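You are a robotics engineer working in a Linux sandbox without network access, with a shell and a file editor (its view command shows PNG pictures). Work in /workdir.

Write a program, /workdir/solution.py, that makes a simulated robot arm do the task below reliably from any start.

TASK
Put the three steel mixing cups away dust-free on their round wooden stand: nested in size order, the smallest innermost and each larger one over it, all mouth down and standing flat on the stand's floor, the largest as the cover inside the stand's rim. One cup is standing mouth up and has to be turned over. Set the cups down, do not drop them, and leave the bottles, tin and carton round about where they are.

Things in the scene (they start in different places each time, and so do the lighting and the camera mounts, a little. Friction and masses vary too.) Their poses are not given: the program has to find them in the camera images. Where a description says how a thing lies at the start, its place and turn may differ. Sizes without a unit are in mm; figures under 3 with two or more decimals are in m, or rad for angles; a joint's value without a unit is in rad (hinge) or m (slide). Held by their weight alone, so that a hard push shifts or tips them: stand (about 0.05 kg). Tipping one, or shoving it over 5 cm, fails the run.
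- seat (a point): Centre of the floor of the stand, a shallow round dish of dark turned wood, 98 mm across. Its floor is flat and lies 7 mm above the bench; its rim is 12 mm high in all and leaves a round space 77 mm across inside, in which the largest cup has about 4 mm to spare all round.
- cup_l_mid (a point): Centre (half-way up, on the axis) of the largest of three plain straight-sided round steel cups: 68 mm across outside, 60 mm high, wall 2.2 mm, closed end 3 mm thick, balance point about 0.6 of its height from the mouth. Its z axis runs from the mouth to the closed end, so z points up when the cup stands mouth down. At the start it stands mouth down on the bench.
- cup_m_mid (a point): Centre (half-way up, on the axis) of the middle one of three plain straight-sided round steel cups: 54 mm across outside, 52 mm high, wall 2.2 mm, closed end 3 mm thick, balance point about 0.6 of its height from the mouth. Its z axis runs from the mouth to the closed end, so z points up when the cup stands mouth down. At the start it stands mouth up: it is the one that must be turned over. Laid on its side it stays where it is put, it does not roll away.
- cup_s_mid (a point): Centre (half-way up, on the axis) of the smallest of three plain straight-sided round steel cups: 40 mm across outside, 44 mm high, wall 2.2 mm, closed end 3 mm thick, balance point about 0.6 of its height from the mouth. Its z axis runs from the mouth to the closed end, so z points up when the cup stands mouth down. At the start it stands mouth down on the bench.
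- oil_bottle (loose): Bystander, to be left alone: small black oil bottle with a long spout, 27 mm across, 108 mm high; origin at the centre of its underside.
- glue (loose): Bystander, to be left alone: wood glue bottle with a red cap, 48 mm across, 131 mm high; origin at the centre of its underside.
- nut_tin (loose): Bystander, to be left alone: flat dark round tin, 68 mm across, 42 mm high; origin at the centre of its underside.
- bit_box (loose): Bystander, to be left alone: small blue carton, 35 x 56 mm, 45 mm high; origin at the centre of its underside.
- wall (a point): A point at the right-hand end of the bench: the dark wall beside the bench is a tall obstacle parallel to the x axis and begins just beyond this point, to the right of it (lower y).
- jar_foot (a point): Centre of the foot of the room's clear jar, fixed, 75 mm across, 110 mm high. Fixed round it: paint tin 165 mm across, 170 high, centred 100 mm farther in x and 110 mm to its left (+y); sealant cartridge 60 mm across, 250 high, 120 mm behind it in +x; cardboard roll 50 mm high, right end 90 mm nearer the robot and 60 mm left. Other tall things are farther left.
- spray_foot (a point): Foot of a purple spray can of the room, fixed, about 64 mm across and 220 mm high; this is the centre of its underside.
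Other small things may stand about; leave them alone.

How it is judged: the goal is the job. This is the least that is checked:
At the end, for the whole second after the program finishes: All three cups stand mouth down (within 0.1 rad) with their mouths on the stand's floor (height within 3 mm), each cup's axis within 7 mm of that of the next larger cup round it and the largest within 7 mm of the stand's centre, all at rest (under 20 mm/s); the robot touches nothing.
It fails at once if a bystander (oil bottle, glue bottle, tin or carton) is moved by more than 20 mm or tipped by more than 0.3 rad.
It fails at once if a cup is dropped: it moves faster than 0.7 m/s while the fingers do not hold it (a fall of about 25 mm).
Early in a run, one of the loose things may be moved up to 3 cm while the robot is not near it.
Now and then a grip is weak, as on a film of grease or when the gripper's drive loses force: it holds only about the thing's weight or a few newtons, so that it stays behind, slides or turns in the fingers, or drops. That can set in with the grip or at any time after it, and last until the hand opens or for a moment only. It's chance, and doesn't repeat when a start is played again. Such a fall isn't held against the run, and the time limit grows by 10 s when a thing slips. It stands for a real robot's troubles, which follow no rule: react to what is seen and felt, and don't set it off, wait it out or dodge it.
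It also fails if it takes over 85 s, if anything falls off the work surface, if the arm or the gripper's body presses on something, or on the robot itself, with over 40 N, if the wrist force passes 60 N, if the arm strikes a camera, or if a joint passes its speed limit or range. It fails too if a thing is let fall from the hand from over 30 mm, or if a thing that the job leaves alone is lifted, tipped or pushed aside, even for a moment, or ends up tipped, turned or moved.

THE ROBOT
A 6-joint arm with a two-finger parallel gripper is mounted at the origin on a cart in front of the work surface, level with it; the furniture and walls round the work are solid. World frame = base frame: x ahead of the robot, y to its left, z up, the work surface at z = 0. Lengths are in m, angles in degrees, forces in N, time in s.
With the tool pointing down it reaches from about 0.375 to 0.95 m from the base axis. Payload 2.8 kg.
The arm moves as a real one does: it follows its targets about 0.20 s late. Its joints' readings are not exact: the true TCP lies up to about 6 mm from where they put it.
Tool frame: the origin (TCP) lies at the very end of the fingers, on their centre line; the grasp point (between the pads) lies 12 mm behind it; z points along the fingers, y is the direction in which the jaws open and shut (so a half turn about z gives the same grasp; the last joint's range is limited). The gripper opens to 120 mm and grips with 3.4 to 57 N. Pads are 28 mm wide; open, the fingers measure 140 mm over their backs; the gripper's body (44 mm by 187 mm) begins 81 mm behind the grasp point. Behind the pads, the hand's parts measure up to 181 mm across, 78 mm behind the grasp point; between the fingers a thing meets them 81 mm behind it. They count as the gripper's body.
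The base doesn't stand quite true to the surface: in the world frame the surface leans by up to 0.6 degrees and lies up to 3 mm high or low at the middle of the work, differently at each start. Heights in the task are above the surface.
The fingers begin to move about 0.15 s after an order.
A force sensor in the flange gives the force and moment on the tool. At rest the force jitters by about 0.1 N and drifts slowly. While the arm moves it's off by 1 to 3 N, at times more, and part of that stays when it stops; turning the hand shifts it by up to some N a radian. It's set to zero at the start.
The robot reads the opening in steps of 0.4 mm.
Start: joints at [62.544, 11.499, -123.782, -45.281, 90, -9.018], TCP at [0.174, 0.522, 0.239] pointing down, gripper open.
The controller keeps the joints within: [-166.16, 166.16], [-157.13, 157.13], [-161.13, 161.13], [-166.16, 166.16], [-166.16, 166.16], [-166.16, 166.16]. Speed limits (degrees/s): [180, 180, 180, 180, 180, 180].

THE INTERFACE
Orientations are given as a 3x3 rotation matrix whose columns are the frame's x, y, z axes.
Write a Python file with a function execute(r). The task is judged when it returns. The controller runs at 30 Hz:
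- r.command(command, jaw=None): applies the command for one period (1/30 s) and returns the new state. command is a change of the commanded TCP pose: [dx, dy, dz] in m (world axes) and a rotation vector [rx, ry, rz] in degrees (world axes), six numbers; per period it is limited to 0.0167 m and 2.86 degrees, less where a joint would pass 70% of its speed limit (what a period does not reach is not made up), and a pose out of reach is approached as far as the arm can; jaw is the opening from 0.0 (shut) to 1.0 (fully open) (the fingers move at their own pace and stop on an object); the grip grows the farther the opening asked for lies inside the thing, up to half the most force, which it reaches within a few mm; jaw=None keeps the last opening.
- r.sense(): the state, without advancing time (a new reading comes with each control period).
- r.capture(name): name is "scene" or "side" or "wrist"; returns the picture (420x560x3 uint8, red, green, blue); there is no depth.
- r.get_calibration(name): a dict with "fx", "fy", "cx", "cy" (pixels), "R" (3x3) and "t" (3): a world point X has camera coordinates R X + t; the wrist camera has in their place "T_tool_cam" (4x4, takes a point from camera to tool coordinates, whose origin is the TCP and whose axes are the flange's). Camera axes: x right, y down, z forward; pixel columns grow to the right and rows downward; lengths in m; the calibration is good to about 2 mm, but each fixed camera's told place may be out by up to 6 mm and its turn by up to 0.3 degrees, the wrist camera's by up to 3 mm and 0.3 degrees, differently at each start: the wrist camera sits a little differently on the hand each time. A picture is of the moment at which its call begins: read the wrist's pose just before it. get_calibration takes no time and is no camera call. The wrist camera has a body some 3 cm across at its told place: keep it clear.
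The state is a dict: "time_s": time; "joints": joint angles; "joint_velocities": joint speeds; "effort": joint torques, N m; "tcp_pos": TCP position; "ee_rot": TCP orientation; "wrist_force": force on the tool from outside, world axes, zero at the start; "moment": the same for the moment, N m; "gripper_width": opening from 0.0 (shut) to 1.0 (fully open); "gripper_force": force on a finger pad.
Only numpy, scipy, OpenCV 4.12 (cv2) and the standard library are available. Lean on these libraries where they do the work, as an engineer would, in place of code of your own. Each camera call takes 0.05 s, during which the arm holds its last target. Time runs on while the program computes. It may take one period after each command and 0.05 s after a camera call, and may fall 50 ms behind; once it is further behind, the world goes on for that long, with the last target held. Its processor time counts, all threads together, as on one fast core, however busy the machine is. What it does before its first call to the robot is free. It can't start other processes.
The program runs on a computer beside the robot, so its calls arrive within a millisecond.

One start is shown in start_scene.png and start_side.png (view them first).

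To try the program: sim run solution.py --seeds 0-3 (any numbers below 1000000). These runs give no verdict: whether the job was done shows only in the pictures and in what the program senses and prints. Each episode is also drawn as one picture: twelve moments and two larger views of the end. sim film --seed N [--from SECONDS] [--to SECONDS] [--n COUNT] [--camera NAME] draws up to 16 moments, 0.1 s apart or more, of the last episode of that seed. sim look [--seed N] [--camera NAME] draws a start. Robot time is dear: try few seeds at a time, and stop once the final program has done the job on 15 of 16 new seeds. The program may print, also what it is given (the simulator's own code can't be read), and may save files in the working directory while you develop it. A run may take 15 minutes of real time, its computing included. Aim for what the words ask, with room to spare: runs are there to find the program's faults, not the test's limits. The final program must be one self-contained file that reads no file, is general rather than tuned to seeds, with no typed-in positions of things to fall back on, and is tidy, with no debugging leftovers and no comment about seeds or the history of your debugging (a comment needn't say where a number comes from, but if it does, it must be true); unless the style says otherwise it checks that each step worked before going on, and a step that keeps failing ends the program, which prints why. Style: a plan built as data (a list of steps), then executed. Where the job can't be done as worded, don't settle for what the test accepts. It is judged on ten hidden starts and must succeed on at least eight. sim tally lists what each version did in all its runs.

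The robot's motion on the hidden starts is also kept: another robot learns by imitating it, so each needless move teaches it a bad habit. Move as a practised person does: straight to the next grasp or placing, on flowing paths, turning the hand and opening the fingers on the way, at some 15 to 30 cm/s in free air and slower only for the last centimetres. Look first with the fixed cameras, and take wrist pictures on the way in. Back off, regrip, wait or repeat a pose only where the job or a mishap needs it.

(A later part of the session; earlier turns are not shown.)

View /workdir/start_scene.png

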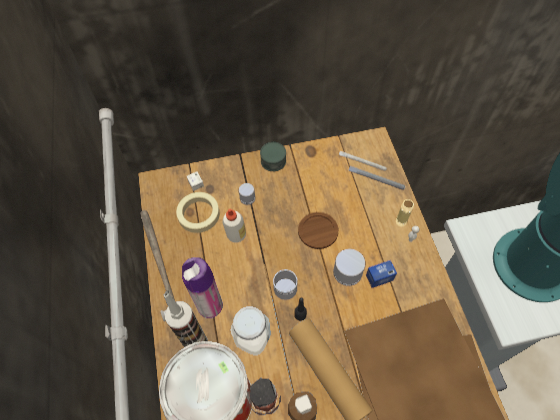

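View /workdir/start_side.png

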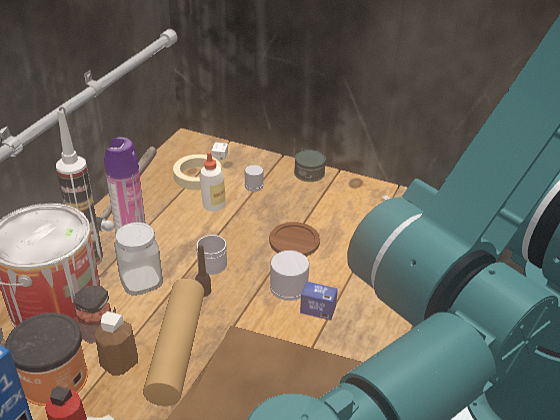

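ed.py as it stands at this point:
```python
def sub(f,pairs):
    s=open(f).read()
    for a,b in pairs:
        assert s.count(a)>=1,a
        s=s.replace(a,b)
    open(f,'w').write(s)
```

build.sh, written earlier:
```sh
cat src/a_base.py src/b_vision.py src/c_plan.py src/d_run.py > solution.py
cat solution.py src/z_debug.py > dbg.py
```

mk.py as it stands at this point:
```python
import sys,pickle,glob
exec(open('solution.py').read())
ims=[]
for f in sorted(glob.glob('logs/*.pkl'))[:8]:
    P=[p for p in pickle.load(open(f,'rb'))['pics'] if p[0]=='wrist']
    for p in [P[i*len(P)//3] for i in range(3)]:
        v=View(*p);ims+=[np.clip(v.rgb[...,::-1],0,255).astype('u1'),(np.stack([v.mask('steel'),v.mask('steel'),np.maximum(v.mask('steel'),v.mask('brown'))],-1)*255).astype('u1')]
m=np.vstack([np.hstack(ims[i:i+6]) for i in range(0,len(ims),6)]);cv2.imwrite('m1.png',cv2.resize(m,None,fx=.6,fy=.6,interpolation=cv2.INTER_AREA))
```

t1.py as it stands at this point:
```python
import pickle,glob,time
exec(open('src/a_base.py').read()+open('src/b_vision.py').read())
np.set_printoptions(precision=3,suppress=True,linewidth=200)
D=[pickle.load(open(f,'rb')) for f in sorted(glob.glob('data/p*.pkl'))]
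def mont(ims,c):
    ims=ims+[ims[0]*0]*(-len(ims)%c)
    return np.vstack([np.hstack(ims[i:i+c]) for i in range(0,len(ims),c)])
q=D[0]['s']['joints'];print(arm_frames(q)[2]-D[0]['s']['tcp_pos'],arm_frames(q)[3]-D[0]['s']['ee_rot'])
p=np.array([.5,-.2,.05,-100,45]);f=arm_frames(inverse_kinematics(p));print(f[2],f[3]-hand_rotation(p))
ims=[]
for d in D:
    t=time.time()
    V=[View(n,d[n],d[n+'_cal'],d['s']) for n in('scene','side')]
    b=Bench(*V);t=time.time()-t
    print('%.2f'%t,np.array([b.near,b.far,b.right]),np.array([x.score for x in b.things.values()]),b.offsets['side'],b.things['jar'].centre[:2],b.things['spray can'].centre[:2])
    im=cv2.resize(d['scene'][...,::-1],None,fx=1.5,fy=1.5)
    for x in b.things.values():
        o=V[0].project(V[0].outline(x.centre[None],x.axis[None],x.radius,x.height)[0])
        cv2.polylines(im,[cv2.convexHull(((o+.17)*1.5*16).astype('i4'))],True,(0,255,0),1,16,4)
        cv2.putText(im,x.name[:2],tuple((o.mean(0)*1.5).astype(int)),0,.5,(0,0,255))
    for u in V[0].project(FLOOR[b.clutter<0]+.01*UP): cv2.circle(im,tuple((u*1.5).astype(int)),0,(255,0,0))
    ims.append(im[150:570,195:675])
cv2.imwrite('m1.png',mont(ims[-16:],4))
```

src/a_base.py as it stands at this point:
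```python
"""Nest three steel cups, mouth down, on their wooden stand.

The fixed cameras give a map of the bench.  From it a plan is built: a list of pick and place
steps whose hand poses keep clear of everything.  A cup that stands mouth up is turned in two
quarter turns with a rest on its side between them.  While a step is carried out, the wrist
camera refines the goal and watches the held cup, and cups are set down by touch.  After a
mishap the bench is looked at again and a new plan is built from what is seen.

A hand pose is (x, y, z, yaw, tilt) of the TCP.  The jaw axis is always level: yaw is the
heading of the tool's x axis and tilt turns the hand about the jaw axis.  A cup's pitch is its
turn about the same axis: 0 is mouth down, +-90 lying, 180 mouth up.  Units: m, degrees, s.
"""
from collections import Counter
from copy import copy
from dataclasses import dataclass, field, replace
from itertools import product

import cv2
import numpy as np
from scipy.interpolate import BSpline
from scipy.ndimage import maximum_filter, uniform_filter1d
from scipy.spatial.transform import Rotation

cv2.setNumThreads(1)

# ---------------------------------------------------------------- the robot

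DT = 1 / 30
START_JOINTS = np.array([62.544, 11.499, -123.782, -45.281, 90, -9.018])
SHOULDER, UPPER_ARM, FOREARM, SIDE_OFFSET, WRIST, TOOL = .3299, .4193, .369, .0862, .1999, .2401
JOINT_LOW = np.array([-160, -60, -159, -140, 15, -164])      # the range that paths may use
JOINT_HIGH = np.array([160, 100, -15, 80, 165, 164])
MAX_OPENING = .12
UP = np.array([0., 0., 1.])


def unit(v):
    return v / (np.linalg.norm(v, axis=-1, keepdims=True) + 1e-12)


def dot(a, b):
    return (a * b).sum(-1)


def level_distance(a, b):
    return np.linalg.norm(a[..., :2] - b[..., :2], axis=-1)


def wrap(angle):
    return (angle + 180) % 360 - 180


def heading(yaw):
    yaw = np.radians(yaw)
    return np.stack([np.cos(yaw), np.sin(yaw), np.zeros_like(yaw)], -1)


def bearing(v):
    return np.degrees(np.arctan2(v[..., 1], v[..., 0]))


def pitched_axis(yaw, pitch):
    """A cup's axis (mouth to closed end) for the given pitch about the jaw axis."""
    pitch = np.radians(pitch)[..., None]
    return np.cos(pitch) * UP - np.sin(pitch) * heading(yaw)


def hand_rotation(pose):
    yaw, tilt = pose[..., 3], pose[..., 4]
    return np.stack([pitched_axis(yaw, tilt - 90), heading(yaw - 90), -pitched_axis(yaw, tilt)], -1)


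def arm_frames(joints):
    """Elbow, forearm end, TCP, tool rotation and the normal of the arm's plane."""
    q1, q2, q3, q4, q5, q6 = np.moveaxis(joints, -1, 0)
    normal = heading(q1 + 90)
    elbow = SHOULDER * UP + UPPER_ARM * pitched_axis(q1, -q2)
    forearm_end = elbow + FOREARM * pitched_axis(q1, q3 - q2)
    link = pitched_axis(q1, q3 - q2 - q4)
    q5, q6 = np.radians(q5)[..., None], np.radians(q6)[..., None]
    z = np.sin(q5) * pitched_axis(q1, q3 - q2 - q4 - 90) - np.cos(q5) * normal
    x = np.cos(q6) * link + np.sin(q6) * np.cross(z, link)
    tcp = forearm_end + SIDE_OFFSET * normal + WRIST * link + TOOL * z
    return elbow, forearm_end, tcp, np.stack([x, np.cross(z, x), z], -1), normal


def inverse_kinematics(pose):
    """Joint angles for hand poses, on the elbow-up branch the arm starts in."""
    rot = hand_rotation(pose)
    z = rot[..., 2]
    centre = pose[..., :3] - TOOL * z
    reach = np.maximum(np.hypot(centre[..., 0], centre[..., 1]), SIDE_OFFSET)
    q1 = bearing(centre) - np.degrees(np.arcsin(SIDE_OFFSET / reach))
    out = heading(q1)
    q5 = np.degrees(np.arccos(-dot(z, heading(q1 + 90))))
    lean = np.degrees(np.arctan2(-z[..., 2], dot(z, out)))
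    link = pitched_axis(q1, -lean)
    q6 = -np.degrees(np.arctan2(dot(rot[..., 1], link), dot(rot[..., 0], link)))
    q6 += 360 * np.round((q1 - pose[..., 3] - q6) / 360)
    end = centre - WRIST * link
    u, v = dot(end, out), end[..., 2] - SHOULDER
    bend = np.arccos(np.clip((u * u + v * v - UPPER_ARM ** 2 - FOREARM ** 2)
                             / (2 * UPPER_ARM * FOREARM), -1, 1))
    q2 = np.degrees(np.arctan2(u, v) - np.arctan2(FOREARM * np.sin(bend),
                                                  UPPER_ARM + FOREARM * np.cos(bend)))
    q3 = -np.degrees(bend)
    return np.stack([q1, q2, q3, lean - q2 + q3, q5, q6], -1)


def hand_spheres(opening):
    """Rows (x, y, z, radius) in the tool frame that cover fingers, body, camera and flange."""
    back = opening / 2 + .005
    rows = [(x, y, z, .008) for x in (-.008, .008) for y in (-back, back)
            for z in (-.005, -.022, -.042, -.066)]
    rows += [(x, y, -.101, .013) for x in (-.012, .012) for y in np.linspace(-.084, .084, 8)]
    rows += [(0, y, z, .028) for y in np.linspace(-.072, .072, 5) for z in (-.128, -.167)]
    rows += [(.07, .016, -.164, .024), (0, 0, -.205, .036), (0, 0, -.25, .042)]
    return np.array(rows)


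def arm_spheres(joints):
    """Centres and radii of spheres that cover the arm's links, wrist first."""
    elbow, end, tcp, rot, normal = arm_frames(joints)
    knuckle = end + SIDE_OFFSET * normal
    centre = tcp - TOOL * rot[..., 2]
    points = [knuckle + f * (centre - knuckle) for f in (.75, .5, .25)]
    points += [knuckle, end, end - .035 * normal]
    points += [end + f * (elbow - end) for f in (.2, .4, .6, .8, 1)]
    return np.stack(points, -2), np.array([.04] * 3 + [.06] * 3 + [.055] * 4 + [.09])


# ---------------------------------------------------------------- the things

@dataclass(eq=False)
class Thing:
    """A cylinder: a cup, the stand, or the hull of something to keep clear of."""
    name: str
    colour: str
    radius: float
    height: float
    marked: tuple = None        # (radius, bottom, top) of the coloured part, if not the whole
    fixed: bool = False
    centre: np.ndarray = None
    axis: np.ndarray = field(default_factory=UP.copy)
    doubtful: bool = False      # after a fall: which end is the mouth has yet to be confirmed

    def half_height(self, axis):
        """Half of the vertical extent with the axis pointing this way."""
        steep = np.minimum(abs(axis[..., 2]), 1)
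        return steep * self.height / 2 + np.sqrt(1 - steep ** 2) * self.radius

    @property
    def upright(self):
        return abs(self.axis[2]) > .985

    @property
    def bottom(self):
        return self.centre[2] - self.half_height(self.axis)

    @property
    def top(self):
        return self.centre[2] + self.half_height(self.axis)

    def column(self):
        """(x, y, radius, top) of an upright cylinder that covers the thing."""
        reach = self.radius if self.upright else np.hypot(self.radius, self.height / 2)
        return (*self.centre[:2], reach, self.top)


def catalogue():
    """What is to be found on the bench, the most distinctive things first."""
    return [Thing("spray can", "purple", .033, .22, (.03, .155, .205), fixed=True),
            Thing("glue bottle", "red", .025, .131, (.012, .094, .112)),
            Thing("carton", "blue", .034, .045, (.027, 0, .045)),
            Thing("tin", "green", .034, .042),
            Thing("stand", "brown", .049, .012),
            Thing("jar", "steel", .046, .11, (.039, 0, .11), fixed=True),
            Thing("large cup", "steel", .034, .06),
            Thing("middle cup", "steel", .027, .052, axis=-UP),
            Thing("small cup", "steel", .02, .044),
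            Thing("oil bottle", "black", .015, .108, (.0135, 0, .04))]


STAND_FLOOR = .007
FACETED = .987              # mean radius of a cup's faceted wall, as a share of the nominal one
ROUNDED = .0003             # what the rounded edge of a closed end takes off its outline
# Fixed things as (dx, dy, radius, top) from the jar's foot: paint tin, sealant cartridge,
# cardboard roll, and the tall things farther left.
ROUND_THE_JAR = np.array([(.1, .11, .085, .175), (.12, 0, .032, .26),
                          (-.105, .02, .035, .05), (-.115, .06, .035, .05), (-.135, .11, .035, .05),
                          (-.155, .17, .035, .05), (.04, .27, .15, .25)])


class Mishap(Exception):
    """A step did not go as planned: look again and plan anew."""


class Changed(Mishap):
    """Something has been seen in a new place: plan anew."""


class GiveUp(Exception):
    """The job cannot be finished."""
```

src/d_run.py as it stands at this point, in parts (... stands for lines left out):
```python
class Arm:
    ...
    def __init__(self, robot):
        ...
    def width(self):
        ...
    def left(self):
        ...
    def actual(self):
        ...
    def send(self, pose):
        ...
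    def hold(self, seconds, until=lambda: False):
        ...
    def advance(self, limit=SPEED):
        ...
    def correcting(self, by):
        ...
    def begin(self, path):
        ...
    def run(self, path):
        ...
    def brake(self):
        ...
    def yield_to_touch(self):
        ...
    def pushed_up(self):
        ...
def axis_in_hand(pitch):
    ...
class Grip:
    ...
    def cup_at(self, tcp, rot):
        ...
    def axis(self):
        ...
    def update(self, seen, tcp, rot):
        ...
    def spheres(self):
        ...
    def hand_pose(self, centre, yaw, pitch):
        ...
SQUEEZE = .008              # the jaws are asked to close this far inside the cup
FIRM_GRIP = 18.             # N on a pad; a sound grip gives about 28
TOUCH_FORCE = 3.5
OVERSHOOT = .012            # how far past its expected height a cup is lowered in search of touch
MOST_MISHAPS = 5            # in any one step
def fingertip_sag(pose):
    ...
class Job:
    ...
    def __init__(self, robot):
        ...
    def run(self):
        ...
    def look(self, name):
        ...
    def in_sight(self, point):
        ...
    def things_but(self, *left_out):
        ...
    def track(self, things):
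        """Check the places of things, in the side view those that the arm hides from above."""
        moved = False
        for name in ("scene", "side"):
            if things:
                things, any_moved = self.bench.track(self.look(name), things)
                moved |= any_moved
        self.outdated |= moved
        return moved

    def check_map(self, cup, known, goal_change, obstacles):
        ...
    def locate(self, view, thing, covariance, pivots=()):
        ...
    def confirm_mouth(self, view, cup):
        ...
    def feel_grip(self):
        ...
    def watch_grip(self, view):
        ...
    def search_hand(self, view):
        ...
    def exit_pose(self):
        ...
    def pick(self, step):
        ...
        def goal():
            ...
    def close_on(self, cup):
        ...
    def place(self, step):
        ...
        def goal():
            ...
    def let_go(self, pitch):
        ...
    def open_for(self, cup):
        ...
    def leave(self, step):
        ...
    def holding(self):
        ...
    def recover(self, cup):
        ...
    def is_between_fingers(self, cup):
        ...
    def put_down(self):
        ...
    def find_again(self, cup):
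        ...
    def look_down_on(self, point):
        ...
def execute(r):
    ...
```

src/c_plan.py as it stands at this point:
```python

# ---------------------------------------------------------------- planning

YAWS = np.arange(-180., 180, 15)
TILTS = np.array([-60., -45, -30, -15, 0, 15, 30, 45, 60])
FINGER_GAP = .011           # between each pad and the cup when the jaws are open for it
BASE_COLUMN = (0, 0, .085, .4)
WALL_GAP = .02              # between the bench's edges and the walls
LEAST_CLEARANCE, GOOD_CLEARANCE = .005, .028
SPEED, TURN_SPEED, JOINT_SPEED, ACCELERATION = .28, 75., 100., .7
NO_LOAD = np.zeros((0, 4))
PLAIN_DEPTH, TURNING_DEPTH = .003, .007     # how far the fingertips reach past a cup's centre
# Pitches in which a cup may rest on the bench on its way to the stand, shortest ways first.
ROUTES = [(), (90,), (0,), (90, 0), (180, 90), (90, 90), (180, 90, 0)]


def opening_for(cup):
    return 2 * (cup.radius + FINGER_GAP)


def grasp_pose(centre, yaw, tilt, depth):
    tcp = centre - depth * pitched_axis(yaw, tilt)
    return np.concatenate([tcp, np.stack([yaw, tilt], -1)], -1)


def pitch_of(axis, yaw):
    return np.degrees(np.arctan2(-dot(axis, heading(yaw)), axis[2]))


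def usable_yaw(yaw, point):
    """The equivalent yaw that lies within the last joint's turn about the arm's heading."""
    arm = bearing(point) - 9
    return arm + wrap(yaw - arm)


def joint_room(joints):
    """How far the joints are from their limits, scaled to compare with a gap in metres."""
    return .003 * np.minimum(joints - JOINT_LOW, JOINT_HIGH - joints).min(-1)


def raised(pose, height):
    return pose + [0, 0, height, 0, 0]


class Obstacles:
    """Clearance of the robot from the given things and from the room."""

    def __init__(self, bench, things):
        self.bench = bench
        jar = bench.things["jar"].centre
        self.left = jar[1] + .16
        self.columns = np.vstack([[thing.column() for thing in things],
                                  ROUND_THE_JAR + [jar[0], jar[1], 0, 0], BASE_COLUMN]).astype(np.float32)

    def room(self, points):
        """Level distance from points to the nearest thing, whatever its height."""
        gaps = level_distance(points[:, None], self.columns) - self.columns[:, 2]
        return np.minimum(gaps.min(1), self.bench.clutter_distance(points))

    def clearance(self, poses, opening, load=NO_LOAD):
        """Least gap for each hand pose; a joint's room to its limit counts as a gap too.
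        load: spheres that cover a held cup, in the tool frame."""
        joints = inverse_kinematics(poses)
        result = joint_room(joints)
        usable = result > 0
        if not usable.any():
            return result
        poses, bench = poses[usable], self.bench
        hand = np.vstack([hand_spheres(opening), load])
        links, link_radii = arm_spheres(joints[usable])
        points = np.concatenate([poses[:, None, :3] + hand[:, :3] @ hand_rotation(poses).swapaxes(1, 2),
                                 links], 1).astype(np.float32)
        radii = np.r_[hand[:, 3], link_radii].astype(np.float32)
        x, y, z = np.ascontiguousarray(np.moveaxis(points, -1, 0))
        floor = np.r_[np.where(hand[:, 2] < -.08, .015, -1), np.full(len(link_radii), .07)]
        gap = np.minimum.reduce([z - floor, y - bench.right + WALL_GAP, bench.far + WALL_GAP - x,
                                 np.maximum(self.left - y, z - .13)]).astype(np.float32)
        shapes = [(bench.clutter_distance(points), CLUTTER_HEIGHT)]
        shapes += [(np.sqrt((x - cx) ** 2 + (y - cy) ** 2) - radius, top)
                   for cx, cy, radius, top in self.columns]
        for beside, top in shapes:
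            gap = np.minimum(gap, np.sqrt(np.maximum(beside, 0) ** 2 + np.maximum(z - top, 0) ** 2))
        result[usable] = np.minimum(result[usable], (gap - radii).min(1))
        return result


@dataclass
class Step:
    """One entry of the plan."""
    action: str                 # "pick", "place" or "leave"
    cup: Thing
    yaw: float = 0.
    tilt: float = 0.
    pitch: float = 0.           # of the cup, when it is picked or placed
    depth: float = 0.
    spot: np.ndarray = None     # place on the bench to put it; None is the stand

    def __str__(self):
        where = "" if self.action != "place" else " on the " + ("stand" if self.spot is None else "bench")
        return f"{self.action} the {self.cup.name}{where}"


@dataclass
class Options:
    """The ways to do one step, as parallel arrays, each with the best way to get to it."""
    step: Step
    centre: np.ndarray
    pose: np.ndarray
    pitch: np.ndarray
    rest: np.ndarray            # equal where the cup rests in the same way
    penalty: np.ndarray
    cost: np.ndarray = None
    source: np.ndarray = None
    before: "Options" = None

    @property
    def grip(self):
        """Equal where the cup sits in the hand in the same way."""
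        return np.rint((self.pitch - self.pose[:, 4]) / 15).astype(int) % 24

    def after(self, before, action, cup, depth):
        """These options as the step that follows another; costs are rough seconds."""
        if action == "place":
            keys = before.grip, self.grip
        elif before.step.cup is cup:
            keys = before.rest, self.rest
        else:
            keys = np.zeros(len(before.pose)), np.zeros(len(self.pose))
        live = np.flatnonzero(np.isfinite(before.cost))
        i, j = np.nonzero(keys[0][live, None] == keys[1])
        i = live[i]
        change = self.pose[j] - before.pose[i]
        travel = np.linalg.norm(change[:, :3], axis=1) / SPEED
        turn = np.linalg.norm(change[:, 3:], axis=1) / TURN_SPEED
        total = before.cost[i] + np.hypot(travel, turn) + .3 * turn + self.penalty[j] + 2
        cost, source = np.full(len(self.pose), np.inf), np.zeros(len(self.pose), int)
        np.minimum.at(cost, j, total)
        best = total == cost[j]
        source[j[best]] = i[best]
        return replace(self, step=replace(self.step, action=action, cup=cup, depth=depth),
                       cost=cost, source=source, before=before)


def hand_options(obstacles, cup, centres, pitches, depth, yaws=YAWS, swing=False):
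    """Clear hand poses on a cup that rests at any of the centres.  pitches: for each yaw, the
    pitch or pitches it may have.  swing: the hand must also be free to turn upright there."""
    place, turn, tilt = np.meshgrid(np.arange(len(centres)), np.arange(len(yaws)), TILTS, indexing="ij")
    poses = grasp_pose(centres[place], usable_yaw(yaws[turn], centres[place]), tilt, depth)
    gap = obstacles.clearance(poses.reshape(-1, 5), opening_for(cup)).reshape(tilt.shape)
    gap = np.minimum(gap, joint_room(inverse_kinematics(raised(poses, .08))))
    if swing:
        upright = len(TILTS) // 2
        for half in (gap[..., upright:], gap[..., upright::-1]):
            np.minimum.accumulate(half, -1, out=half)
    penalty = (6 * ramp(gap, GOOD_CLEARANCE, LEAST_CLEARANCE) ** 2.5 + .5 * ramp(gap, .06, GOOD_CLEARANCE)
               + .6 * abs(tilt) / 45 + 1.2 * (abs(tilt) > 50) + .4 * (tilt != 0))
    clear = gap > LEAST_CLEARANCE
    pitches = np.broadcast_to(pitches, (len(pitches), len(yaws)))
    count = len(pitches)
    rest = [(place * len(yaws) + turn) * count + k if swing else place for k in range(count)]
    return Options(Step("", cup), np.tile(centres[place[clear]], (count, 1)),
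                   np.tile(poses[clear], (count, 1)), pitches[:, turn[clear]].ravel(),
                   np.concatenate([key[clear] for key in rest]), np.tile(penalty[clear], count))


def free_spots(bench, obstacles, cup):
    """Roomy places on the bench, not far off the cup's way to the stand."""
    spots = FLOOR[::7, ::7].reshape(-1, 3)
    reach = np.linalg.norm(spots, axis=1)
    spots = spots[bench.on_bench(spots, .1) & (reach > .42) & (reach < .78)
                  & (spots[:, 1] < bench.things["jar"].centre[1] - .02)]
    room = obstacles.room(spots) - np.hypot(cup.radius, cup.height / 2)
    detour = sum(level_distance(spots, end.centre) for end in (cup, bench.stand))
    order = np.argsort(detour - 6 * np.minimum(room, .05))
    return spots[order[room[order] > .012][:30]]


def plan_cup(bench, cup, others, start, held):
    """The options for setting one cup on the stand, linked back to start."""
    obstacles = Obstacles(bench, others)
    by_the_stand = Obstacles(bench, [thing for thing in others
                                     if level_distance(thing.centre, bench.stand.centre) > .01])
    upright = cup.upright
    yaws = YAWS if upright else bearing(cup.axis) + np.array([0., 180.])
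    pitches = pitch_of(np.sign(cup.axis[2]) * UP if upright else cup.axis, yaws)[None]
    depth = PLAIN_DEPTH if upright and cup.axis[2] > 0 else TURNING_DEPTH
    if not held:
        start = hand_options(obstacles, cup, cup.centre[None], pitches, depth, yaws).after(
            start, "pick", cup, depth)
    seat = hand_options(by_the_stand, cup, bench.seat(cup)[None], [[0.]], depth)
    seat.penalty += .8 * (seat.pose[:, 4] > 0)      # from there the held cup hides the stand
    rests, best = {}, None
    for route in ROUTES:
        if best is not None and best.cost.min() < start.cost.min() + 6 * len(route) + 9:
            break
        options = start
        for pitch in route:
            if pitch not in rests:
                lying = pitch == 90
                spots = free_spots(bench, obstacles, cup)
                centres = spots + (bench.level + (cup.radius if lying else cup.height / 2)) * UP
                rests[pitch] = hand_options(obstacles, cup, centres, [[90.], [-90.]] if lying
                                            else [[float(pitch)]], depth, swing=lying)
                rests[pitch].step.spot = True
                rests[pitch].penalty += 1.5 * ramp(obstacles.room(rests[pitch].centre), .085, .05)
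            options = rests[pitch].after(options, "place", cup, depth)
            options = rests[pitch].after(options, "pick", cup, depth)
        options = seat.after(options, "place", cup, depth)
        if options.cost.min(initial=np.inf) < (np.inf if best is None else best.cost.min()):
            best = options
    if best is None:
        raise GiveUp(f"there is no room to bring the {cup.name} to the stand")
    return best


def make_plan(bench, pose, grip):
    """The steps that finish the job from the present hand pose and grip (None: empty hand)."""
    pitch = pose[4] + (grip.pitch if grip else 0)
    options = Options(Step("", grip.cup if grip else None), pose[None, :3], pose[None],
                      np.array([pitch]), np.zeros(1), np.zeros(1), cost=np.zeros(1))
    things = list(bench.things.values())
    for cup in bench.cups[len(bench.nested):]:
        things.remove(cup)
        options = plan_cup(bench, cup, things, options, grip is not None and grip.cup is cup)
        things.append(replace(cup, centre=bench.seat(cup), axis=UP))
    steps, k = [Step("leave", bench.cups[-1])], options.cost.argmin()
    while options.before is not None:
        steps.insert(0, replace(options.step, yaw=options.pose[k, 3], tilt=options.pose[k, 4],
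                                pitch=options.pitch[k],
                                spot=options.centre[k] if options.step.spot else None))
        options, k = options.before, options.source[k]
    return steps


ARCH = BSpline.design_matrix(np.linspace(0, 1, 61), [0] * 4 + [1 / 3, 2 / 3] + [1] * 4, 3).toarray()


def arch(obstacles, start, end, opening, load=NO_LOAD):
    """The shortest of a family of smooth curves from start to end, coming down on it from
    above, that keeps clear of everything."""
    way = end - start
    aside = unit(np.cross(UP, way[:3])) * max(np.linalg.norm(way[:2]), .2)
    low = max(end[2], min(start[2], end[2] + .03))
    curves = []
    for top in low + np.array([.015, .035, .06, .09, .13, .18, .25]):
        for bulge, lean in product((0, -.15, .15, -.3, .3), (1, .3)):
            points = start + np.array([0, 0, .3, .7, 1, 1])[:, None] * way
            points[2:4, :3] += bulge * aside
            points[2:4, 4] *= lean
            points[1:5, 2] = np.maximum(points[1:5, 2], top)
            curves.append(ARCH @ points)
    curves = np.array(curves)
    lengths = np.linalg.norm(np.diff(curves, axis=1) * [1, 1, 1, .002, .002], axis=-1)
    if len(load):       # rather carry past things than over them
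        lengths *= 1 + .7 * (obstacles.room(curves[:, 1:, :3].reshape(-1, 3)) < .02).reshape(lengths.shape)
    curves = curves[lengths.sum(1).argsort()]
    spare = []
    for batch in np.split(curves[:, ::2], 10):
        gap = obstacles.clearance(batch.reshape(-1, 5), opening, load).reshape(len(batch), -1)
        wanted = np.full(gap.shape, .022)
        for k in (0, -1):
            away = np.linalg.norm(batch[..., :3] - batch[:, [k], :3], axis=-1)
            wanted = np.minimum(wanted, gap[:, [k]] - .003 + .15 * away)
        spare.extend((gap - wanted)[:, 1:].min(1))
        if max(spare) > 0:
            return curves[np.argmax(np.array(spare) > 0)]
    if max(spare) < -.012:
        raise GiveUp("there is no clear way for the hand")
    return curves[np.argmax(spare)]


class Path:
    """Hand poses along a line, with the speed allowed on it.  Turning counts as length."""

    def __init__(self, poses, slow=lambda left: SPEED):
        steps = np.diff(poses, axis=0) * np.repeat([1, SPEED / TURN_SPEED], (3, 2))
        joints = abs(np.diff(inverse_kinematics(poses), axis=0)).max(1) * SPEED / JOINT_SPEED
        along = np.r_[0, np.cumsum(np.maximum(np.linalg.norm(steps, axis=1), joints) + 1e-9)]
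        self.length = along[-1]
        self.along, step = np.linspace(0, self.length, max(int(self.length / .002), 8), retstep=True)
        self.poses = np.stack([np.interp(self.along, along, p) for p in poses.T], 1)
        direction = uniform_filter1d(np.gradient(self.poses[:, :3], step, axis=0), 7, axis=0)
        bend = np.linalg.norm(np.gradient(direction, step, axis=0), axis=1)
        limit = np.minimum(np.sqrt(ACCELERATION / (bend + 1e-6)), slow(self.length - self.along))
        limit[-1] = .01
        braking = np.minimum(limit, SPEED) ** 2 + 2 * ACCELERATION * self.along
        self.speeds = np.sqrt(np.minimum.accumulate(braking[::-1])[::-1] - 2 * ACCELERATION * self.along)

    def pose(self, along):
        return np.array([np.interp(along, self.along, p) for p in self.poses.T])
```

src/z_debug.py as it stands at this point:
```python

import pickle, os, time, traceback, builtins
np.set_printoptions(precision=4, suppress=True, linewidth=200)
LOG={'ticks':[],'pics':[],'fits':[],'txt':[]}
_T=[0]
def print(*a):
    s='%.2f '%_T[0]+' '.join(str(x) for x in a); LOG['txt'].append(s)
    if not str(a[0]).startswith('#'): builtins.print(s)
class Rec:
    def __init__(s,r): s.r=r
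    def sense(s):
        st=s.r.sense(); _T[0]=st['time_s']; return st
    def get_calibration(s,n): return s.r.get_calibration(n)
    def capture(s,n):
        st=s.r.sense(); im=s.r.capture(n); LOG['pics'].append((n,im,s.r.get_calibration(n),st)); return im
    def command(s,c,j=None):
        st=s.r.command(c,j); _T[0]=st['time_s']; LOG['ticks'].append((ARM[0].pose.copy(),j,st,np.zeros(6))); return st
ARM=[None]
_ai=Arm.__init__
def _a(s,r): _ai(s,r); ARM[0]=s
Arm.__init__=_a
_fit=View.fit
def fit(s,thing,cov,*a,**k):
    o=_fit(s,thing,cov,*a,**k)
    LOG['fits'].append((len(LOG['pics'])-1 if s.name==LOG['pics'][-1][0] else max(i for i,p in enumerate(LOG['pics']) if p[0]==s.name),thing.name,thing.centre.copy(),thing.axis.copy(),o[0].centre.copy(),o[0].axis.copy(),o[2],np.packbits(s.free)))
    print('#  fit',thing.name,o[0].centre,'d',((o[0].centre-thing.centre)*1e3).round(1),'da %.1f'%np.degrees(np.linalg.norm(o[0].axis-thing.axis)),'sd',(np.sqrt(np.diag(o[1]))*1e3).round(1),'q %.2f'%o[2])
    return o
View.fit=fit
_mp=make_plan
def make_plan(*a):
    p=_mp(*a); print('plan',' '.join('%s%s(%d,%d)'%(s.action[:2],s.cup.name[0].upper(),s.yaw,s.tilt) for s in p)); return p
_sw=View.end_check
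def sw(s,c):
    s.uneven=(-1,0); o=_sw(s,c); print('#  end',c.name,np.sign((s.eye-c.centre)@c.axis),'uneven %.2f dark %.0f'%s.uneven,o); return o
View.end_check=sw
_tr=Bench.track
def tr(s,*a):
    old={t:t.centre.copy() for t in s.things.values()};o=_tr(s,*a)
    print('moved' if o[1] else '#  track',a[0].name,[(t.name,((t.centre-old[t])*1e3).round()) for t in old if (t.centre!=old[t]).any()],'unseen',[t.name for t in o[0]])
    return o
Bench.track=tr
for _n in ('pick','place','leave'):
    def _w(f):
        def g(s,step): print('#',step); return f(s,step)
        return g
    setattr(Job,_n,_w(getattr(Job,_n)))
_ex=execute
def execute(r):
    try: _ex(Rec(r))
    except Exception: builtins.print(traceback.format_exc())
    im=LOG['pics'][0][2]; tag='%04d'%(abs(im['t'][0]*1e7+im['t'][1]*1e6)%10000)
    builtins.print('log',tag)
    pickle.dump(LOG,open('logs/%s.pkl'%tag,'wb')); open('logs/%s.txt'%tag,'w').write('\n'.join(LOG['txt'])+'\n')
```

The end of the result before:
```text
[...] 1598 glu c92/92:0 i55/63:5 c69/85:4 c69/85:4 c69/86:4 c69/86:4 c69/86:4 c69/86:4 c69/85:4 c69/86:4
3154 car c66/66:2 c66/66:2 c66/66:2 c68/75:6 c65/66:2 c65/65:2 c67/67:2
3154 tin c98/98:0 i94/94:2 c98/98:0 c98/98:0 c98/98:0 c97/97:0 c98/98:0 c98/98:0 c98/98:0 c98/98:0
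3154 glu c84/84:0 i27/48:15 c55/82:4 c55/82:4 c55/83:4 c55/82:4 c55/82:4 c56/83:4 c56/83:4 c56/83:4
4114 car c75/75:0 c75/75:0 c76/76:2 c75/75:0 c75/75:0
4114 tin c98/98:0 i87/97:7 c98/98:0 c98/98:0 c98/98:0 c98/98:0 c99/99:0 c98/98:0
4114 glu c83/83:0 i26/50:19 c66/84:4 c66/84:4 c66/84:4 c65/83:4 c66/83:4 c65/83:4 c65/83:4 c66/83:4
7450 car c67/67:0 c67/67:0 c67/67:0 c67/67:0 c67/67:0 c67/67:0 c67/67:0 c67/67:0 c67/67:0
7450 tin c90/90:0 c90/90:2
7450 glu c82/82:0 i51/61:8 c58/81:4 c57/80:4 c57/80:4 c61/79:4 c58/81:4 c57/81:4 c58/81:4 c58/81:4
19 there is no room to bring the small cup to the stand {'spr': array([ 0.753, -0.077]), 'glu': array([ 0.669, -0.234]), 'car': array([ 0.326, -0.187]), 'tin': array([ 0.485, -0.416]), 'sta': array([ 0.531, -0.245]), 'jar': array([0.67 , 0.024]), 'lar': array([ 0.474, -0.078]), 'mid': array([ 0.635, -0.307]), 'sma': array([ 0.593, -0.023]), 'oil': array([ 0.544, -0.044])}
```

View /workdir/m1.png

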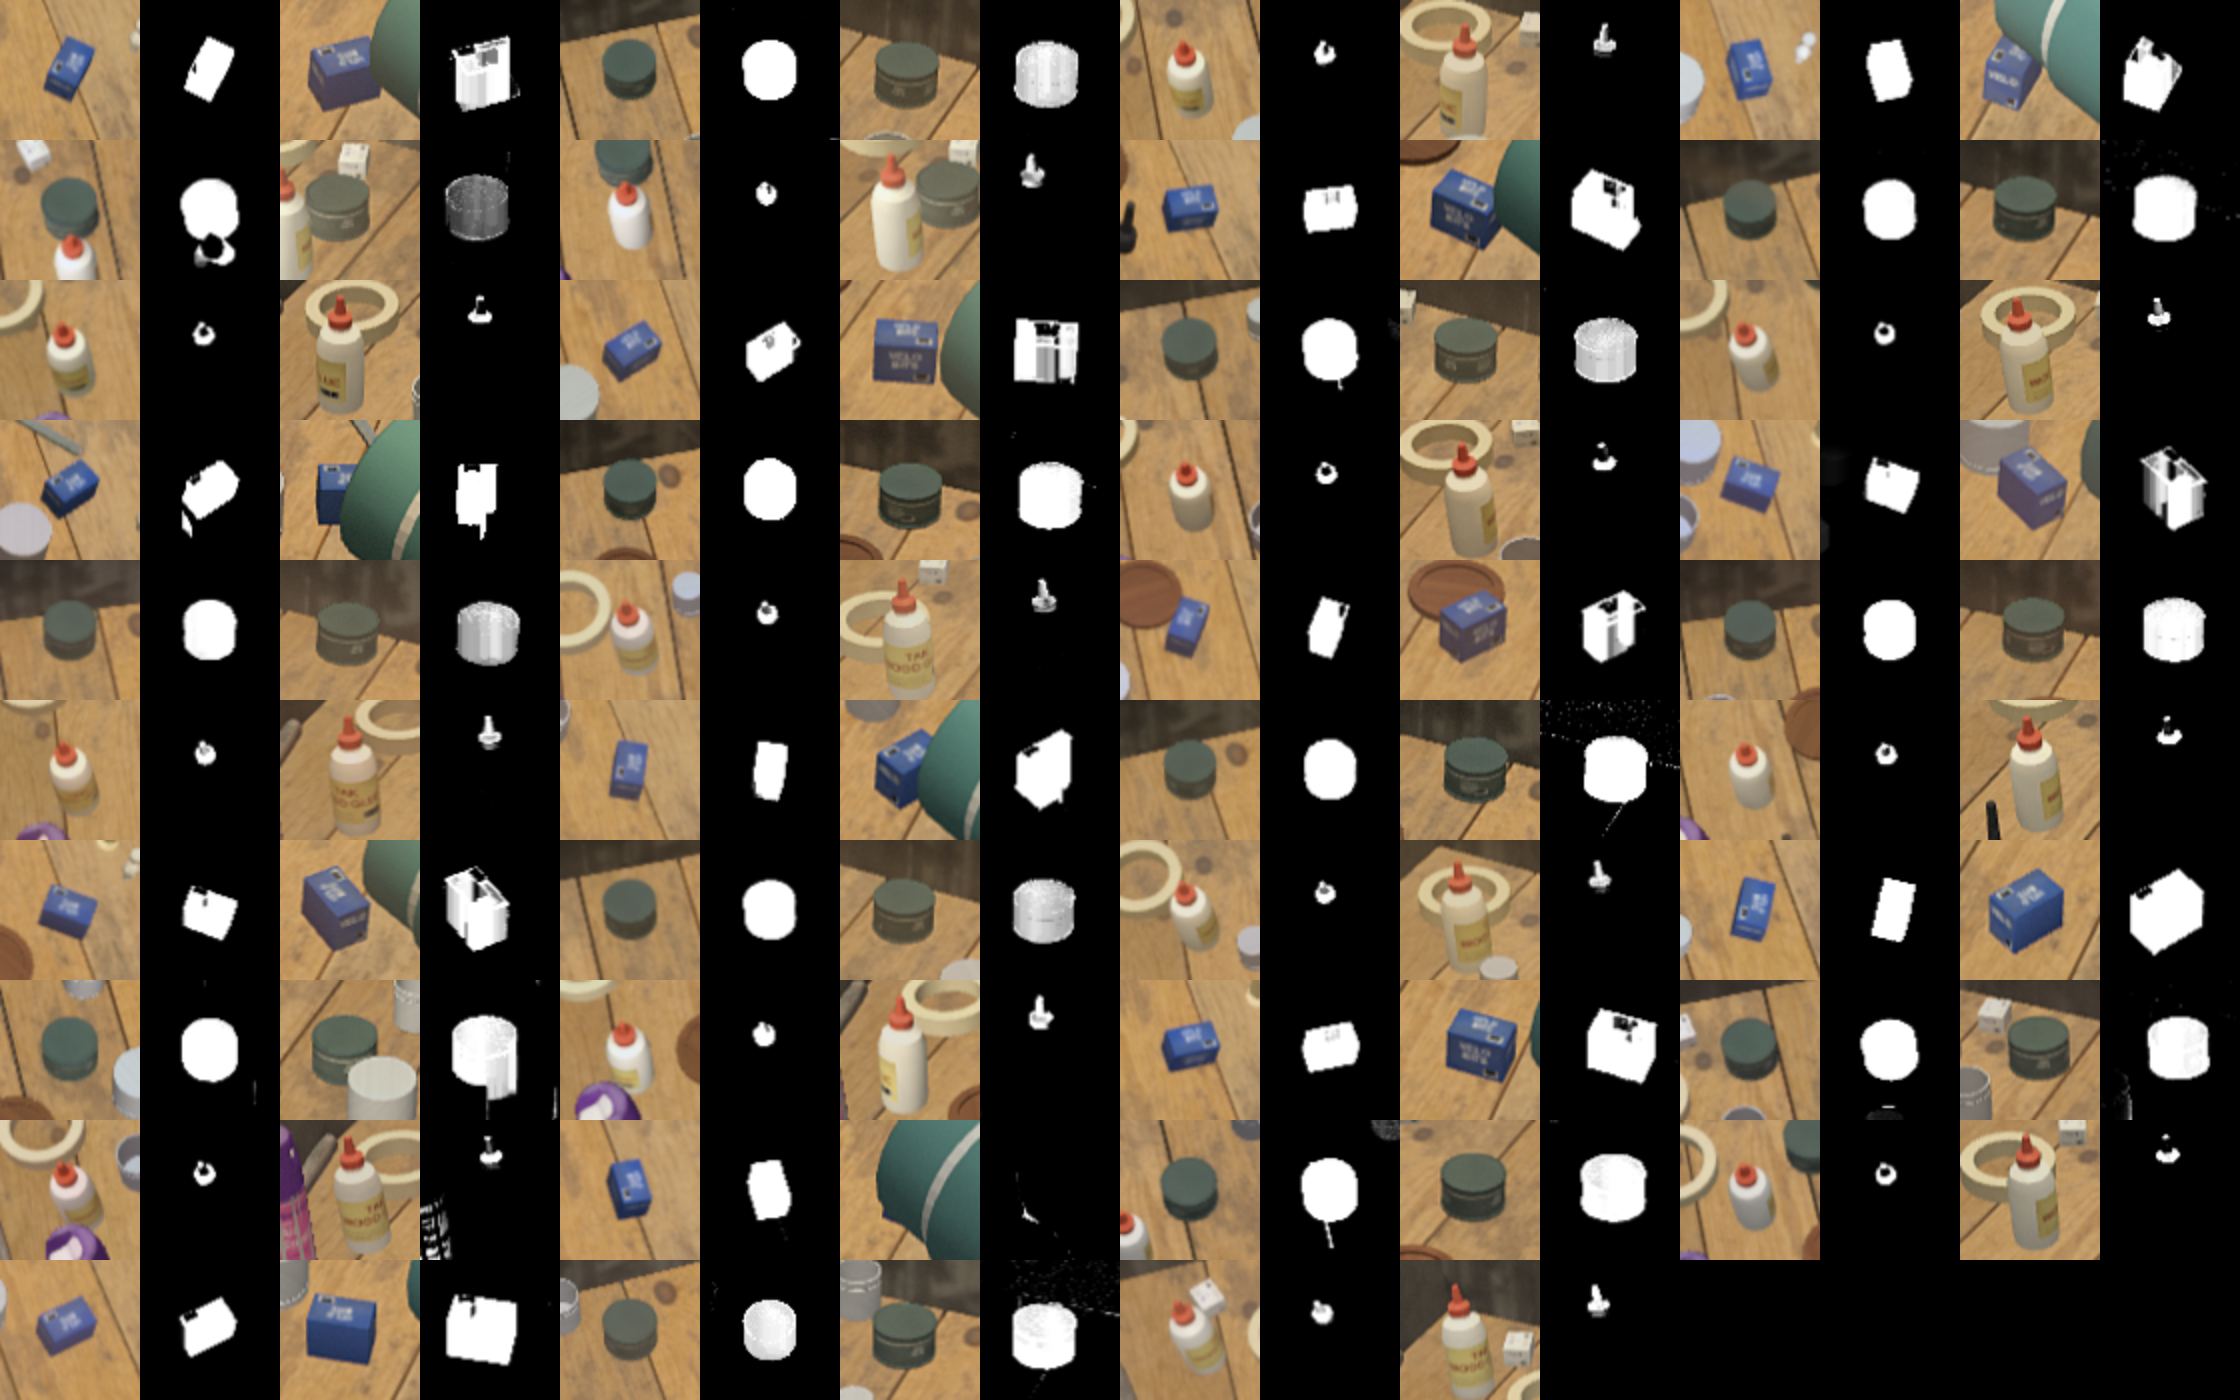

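```bash
cd /workdir; cat > gl.py <<'E'
import sys,pickle,glob
exec(open('solution.py').read())
np.set_printoptions(precision=1,suppress=True)
ims=[]
for f in sorted(glob.glob('logs/*.pkl')):
    L=pickle.load(open(f,'rb'));V0=[View(*p) for p in L['pics'][:2]];b=Bench(*V0);t=b.things['glue bottle']
    A=np.zeros((3,3));B=np.zeros(3);n=0
    S=[View(*p,b.offsets[p[0]]) for p in L['pics'] if p[0]=='scene'];
    for v in S[:2]:
        u=v.project(t.centre+.03*UP);ims.append(cv2.resize(cv2.getRectSubPix(np.clip(v.rgb[...,::-1],0,255).astype('u1'),(40,40),tuple(u)),(240,240),interpolation=0))
    for p in L['pics'][1:]:
        if p[0]=='wrist':continue
        v=View(*p,b.offsets[p[0]]);u=v.project(t.centre+.045*UP);m=v.mask('red')*v.free;yy,xx=np.mgrid[:420,:560];m=m*(np.hypot(xx-u[0],yy-u[1])<18)
        if m.sum()<30:continue
        c=np.array([(m*xx).sum(),(m*yy).sum()])/m.sum();d=unit(np.r_[(c-v.principal)/v.focal,1]@v.rot);P=np.eye(3)-np.outer(d,d);A+=P;B+=P@v.eye;n+=1
    print(f,n,(np.linalg.lstsq(A,B,rcond=None)[0]-t.centre*[1,1,0])*1e3)
cv2.imwrite('m1.png',np.vstack([np.hstack(ims[i:i+8]) for i in range(0,16,8)]))
E
python3 gl.py
```

View /workdir/m1.png

```text
logs/0424.pkl 11 [ -2.1   2.8 106.8]
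logs/2087.pkl 11 [  0.3   7.1 109.1]
logs/5535.pkl 13 [ -2.2   4.1 110.7]
logs/5863.pkl 17 [  0.7   9.  111. ]
logs/7301.pkl 15 [ -1.1   5.9 106.9]
logs/8343.pkl 14 [  2.9   2.  107.2]
logs/8493.pkl 16 [  0.6   1.7 111.3]
logs/9706.pkl 13 [  1.    7.1 108.6]
```

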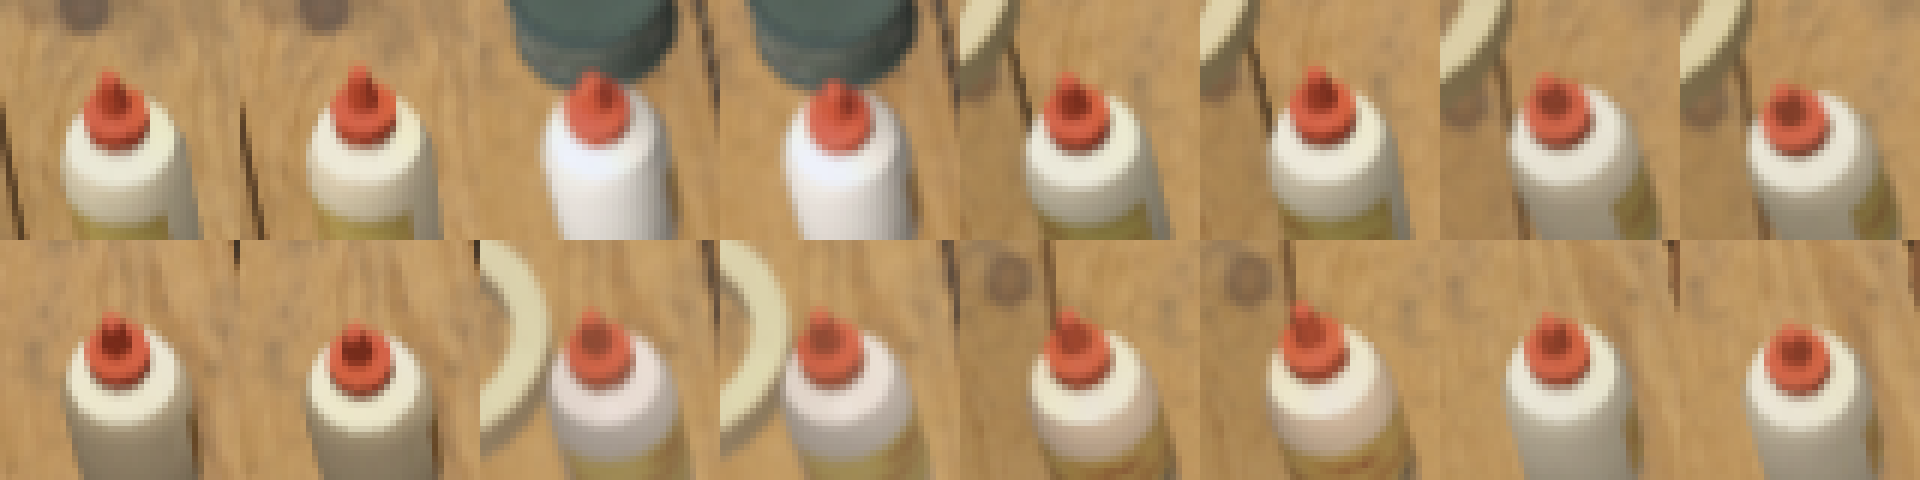

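```bash
cd /workdir; python3 - <<'E'
from ed import sub
sub('src/a_base.py',[('.025, .131, (.012, .094, .112)','.026, .131, (.0115, .101, .119)')])
sub('src/d_run.py',[('''        """Check the places of things, in the side view those that the arm hides from above."""
        moved = False
        for name in ("scene", "side"):
            if things:
                things, any_moved = self.bench.track(self.look(name), things)
                moved |= any_moved
''','''        """Check the places of things; the side view helps where the arm hides a cup or the stand."""
        unseen, moved = self.bench.track(self.look("scene"), things)
        unseen = [thing for thing in unseen if thing in (self.bench.stand, *self.bench.cups)]
        if unseen:
            moved |= self.bench.track(self.look("side"), unseen)[1]
''')])
s=open('src/c_plan.py').read()
i,j=s.index("def plan_cup("),s.index("def make_plan(")
s=s[:i]+'''def plan_cup(bench, cup, others, start, held, depth):
    """The options for setting one cup on the stand, linked back to start; None if there are none."""
    obstacles = Obstacles(bench, others)
    by_the_stand = Obstacles(bench, [thing for thing in others
                                     if level_distance(thing.centre, bench.stand.centre) > .01])
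    if not held:
        yaws = YAWS if cup.upright else bearing(cup.axis) + np.array([0., 180.])
        pitches = pitch_of(np.sign(cup.axis[2]) * UP if cup.upright else cup.axis, yaws)[None]
        start = hand_options(obstacles, cup, cup.centre[None], pitches, depth, yaws).after(
            start, "pick", cup, depth)
    if least_cost(start) == np.inf:
        return None
    seat = hand_options(by_the_stand, cup, bench.seat(cup)[None], [[0.]], depth)
    seat.penalty += .8 * (seat.pose[:, 4] > 0)      # from there the held cup hides the stand
    rests, best = {}, None
    for route in ROUTES if depth > 0 else ROUTES[:1]:
        if least_cost(best) < least_cost(start) + 6 * len(route) + 9:
            break
        options = start
        for pitch in route:
            if pitch not in rests:
                rests[pitch] = rest_options(bench, obstacles, cup, pitch, depth)
            options = rests[pitch].after(options, "place", cup, depth)
            options = rests[pitch].after(options, "pick", cup, depth)
        best = min(best, seat.after(options, "place", cup, depth), key=least_cost)
    return best


'''+s[j:]
s=s.replace('''def plan_cup(''','''def rest_options(bench, obstacles, cup, pitch, depth):
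    """Hand poses for resting a cup on the bench at a pitch, and for taking it up again."""
    lying = pitch == 90
    centres = free_spots(bench, obstacles, cup) + (bench.level + (cup.radius if lying else cup.height / 2)) * UP
    options = hand_options(obstacles, cup, centres, [[90.], [-90.]] if lying else [[float(pitch)]],
                           depth, swing=lying)
    options.penalty += 1.5 * ramp(obstacles.room(options.centre), .085, .05)
    return replace(options, on_bench=True)


def least_cost(options):
    return np.inf if options is None else options.cost.min(initial=np.inf)


def plan_cup(''')
open('src/c_plan.py','w').write(s)
sub('src/c_plan.py',[
("""        options = plan_cup(bench, cup, things, options, grip is not None and grip.cup is cup)
""","""        held = grip is not None and grip.cup is cup
        plain = cup.upright and cup.axis[2] > 0
        best = plan_cup(bench, cup, things, options, held, PLAIN_DEPTH if plain else TURNING_DEPTH)
        if plain and not held and least_cost(best) > least_cost(options) + 12:
            by_its_top = plan_cup(bench, cup, things, options, held, TOP_GRASP - cup.height / 2)
            best = min(best, by_its_top, key=least_cost)
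        if best is None:
            raise GiveUp(f"there is no room to bring the {cup.name} to the stand")
        options = best
"""),
("if options.step.spot else None","if options.on_bench else None"),
("    cost: np.ndarray = None\n","    on_bench: bool = False\n    cost: np.ndarray = None\n"),
("# Pitches in which","TOP_GRASP = .015            # how far they reach down a cup that is hemmed in by tall things\n# Pitches in which"),
])
sub('src/z_debug.py',[("""        st=s.r.command(c,j); _T""","""        job=JOB[0]; fake=None
        if FAULT and job and not F['n']:
            if F['u'] is None:
                g=np.random.default_rng(); F['u']=g.uniform(.15,.85); F['k']=g.choice([0,1,1,2,2,3])
            a=job.arm
            if job.grip and F['places']==F['k']+1 and a.along>F['u']*a.path.length and a.left>0:
                F['n']=1; F['w']=job.grip.width; print('INJECT',FAULT,F['k'],'u %.2f'%F['u'],a.actual())
        if F['n']:
            F['n']+=1
            if FAULT=='drop' and F['n']<10: j=(F['w']+.003)/.12
            if FAULT=='drop' and 5<F['n']<17: fake=6.
            if FAULT=='grease' and F['n']<900:
                if j*.12>F['w']: F['n']=999
                else:
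                    fake=28.
                    j=(F['w']+(.0012 if F['n']%9<2 else -.001))/.12 if s.r.sense()['gripper_width']*.12>F['w']-.0007 else j
        st=s.r.command(c,j)
        if fake and st['gripper_width']*.12>F['w']-.002: st=dict(st,gripper_force=fake)
        _T"""),("ARM=[None]\n","""ARM=[None];JOB=[None];FAULT=None;F=dict(n=0,u=None,places=0)
_ji=Job.__init__
def _j(s,r): _ji(s,r); JOB[0]=s
Job.__init__=_j
"""),("print('#',step); return","print('#',step); F['places']+=step.action=='place'; return")])
E
cat >> build.sh <<'E'
sed "s/FAULT=None/FAULT='drop'/" dbg.py > drop.py; sed "s/FAULT=None/FAULT='grease'/" dbg.py > grease.py
E
sh build.sh; python3 t3.py 100 1 | grep -E "FAIL|room|^19 "; mv logs/* old/; sim run drop.py --seeds 13-18 | grep -v -E "drawn|high"
```

```text
19 there is no room to bring the small cup to the stand {'spr': array([ 0.753, -0.077]), 'glu': array([ 0.669, -0.23 ]), 'car': array([ 0.326, -0.187]), 'tin': array([ 0.485, -0.416]), 'sta': array([ 0.531, -0.245]), 'jar': array([0.67 , 0.024]), 'lar': array([ 0.474, -0.078]), 'mid': array([ 0.635, -0.307]), 'sma': array([ 0.593, -0.023]), 'oil': array([ 0.544, -0.044])}
51 there is no room to bring the small cup to the stand {'spr': array([ 0.753, -0.077]), 'glu': array([ 0.669, -0.23 ]), 'car': array([ 0.326, -0.187]), 'tin': array([ 0.485, -0.416]), 'sta': array([ 0.602, -0.3  ]), 'jar': array([0.67 , 0.024]), 'lar': array([ 0.47 , -0.315]), 'mid': array([ 0.64 , -0.092]), 'sma': array([ 0.587, -0.024]), 'oil': array([ 0.544, -0.044])}
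seed 13: ran (46.98 s, 1.31 s of it while the program computed)
  peaks (forces smoothed over 0.04 s; joint_speed as a share of its limit): {'wrist_N': 27.73, 'joint_speed': 0.51}
  printed:
    0.05 plan piS(45,0) plS(29,0) piM(30,45) plM(15,-45) piM(15,45) plM(-90,-45) piL(-105,0) plL(-135,0) leL(0,0)
    13.43 INJECT drop 1 u 0.55 [ 0.4247 -0.2774  0.057  23.5207  5.4678]
    13.67 place the middle cup on the bench: the grip has gone weak
    14.72 plan piM(15,-45) plM(30,45) piM(30,-45) plM(44,45) piL(30,0) plL(29,0) leL(0,0)
    23.55 place the middle cup on the stand: the cup has slid 6 mm and turned 2 degrees
    28.12 plan piM(36,0) plM(15,0) piM(15,-45) plM(44,45) piL(30,0) plL(29,0) leL(0,0)
    45.39 final [True, True] [0.0017 0.0001 0.0307]
    log 1406
seed 14: stopped at 60.99 s: the program stopped with an error, or used up its computing time (60.99 s, 1.76 s of it while the program computed)
  peaks (forces smoothed over 0.04 s; joint_speed as a share of its limit): {'wrist_N': 29.04, 'joint_speed': 0.54}
  printed:
    Traceback (most recent call last):
      File "/workdir/drop.py", line 1605, in execute
        pickle.dump(LOG,open('logs/%s.pkl'%tag,'wb')); open('logs/%s.txt'%tag,'w').write('\n'.join(LOG['txt'])+'\n')
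        ~~~~~~~~~~~^^^^^^^^^^^^^^^^^^^^^^^^^^^^^^^^^^
    OSError: [Errno 27] File too large
    0.05 plan piS(90,0) plS(104,0) piM(104,60) plM(-120,-30) piM(-120,45) plM(-75,-45) piM(-105,0) plM(-90,0) piL(-90,0) plL(-90,0) leL(0,0)
    4.96 moved side [('small cup', array([-15.,   5.,   0.]))] unseen []
    6.31 plan plS(105,0) piM(105,60) plM(-105,-30) piM(-105,45) plM(-75,-45) piM(-90,0) plM(-90,0) piL(-90,0) plL(-90,0) leL(0,0)
    21.18 INJECT drop 2 u 0.38 [  0.5855  -0.2451   0.076  -99.2209  23.3001]
    21.36 place the middle cup on the bench: the grip has gone weak
    25.16 plan piM(-94,0) plM(-44,0) piM(-44,-45) plM(-120,45) piM(-135,0) plM(-90,0) piL(-90,0) plL(-90,0) leL(0,0)
    30.82 pick the middle cup: the cup is the other way round
    31.07 plan piM(-46,0) plM(-90,0) piM(-90,45) plM(-75,-45) piM(-90,0) plM(-90,0) piL(-90,0) plL(-90,0) leL(0,0)
    48.27 place the large cup on the stand: the grip has gone weak
    49.66 plan piL(-90,0) plL(-90,0) leL(0,0)
    52.54 place the large cup on the stand: the grip has gone weak
    55.39 plan piL(-105,0) plL(-90,0) leL(0,0)
    60.94 final [True, True] [0.0007 0.0003 0.0314]
    log 4598
seed 15: ran (42.85 s, 1.15 s of it while the program computed)
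  peaks (forces smoothed over 0.04 s; joint_speed as a share of its limit): {'wrist_N': 22.1, 'joint_speed': 0.43}
  printed:
    0.05 plan piS(59,0) plS(59,0) piM(60,45) plM(29,-45) piM(29,45) plM(-105,-45) piL(-135,0) plL(-135,0) leL(0,0)
    3.84 moved scene [('stand', array([-12., -24.,   0.]))] unseen ['tin', 'small cup']
    5.70 plan plS(59,0) piM(59,45) plM(59,-45) piM(59,45) plM(59,-45) piL(45,0) plL(44,0) leL(0,0)
    24.86 INJECT drop 3 u 0.52 [ 0.492  -0.0868  0.1111 45.0125  0.0409]
    25.04 place the large cup on the stand: the grip has gone weak
    27.23 plan piL(45,45) plL(29,-45) piL(29,45) plL(60,-45) leL(0,0)
    41.42 final [True, True] [ 0.0024 -0.0002  0.032 ]
    log 9949
seed 16: ran (33.02 s, 0.82 s of it while the program computed)
  peaks (forces smoothed over 0.04 s; joint_speed as a share of its limit): {'wrist_N': 26.87, 'joint_speed': 0.53}
  printed:
    0.05 plan piS(105,0) plS(105,0) piM(105,60) plM(104,-30) piM(104,45) plM(75,-45) piL(90,0) plL(90,0) leL(0,0)
    3.83 moved side [('large cup', array([ 0., 28.,  0.]))] unseen []
    5.62 plan plS(90,0) piM(105,60) plM(44,-30) piM(44,45) plM(60,-45) piL(74,0) plL(75,0) leL(0,0)
    17.99 place the middle cup on the stand: the grip has gone weak
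    18.48 INJECT drop 2 u 0.61 [ 0.5203 -0.1635  0.0288 44.5685 45.1151]
    19.27 plan piM(44,45) plM(60,-45) piL(74,0) plL(75,0) leL(0,0)
    31.52 final [True, True] [ 0.0002 -0.001   0.031 ]
    log 5094
seed 17: ran (36.34 s, 0.96 s of it while the program computed)
  peaks (forces smoothed over 0.04 s; joint_speed as a share of its limit): {'wrist_N': 21.25, 'joint_speed': 0.55}
  printed:
    0.05 plan piS(75,0) plS(74,0) piM(74,45) plM(90,-45) piM(90,45) plM(74,-45) piL(74,0) plL(74,0) leL(0,0)
    3.88 moved scene [('middle cup', array([16., 16.,  0.]))] unseen ['glue bottle', 'tin', 'stand', 'large cup', 'small cup']
    5.28 plan plS(75,0) piM(74,45) plM(90,-45) piM(90,45) plM(75,-45) piL(75,0) plL(75,0) leL(0,0)
    12.58 INJECT drop 1 u 0.42 [ 0.4454 -0.0246  0.0592 79.1423 22.0659]
    12.77 place the middle cup on the bench: the grip has gone weak
    15.15 plan piM(105,45) plM(89,-45) piM(89,45) plM(75,-45) piL(75,0) plL(75,0) leL(0,0)
    34.93 final [True, True] [ 0.0007 -0.0011  0.0309]
    log 7449
seed 18: ran (22.92 s, 0.27 s of it while the program computed)
  peaks (forces smoothed over 0.04 s; joint_speed as a share of its limit): {'wrist_N': 21.31, 'joint_speed': 0.51}
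  printed:
    0.05 plan piS(29,0) plS(30,0) piM(59,45) plM(60,-45) piM(60,45) plM(60,-45) piL(89,0) plL(75,0) leL(0,0)
    18.20 INJECT drop 2 u 0.52 [ 0.4123 -0.1026  0.1003 59.8799  6.4627]
    18.37 place the middle cup on the stand: the grip has gone weak
    21.52 moved scene [('stand', array([18., -4.,  0.]))] unseen ['carton', 'middle cup']
    21.57 Stopped: there is no room to bring the middle cup to the stand
    log 0557
6 run
```

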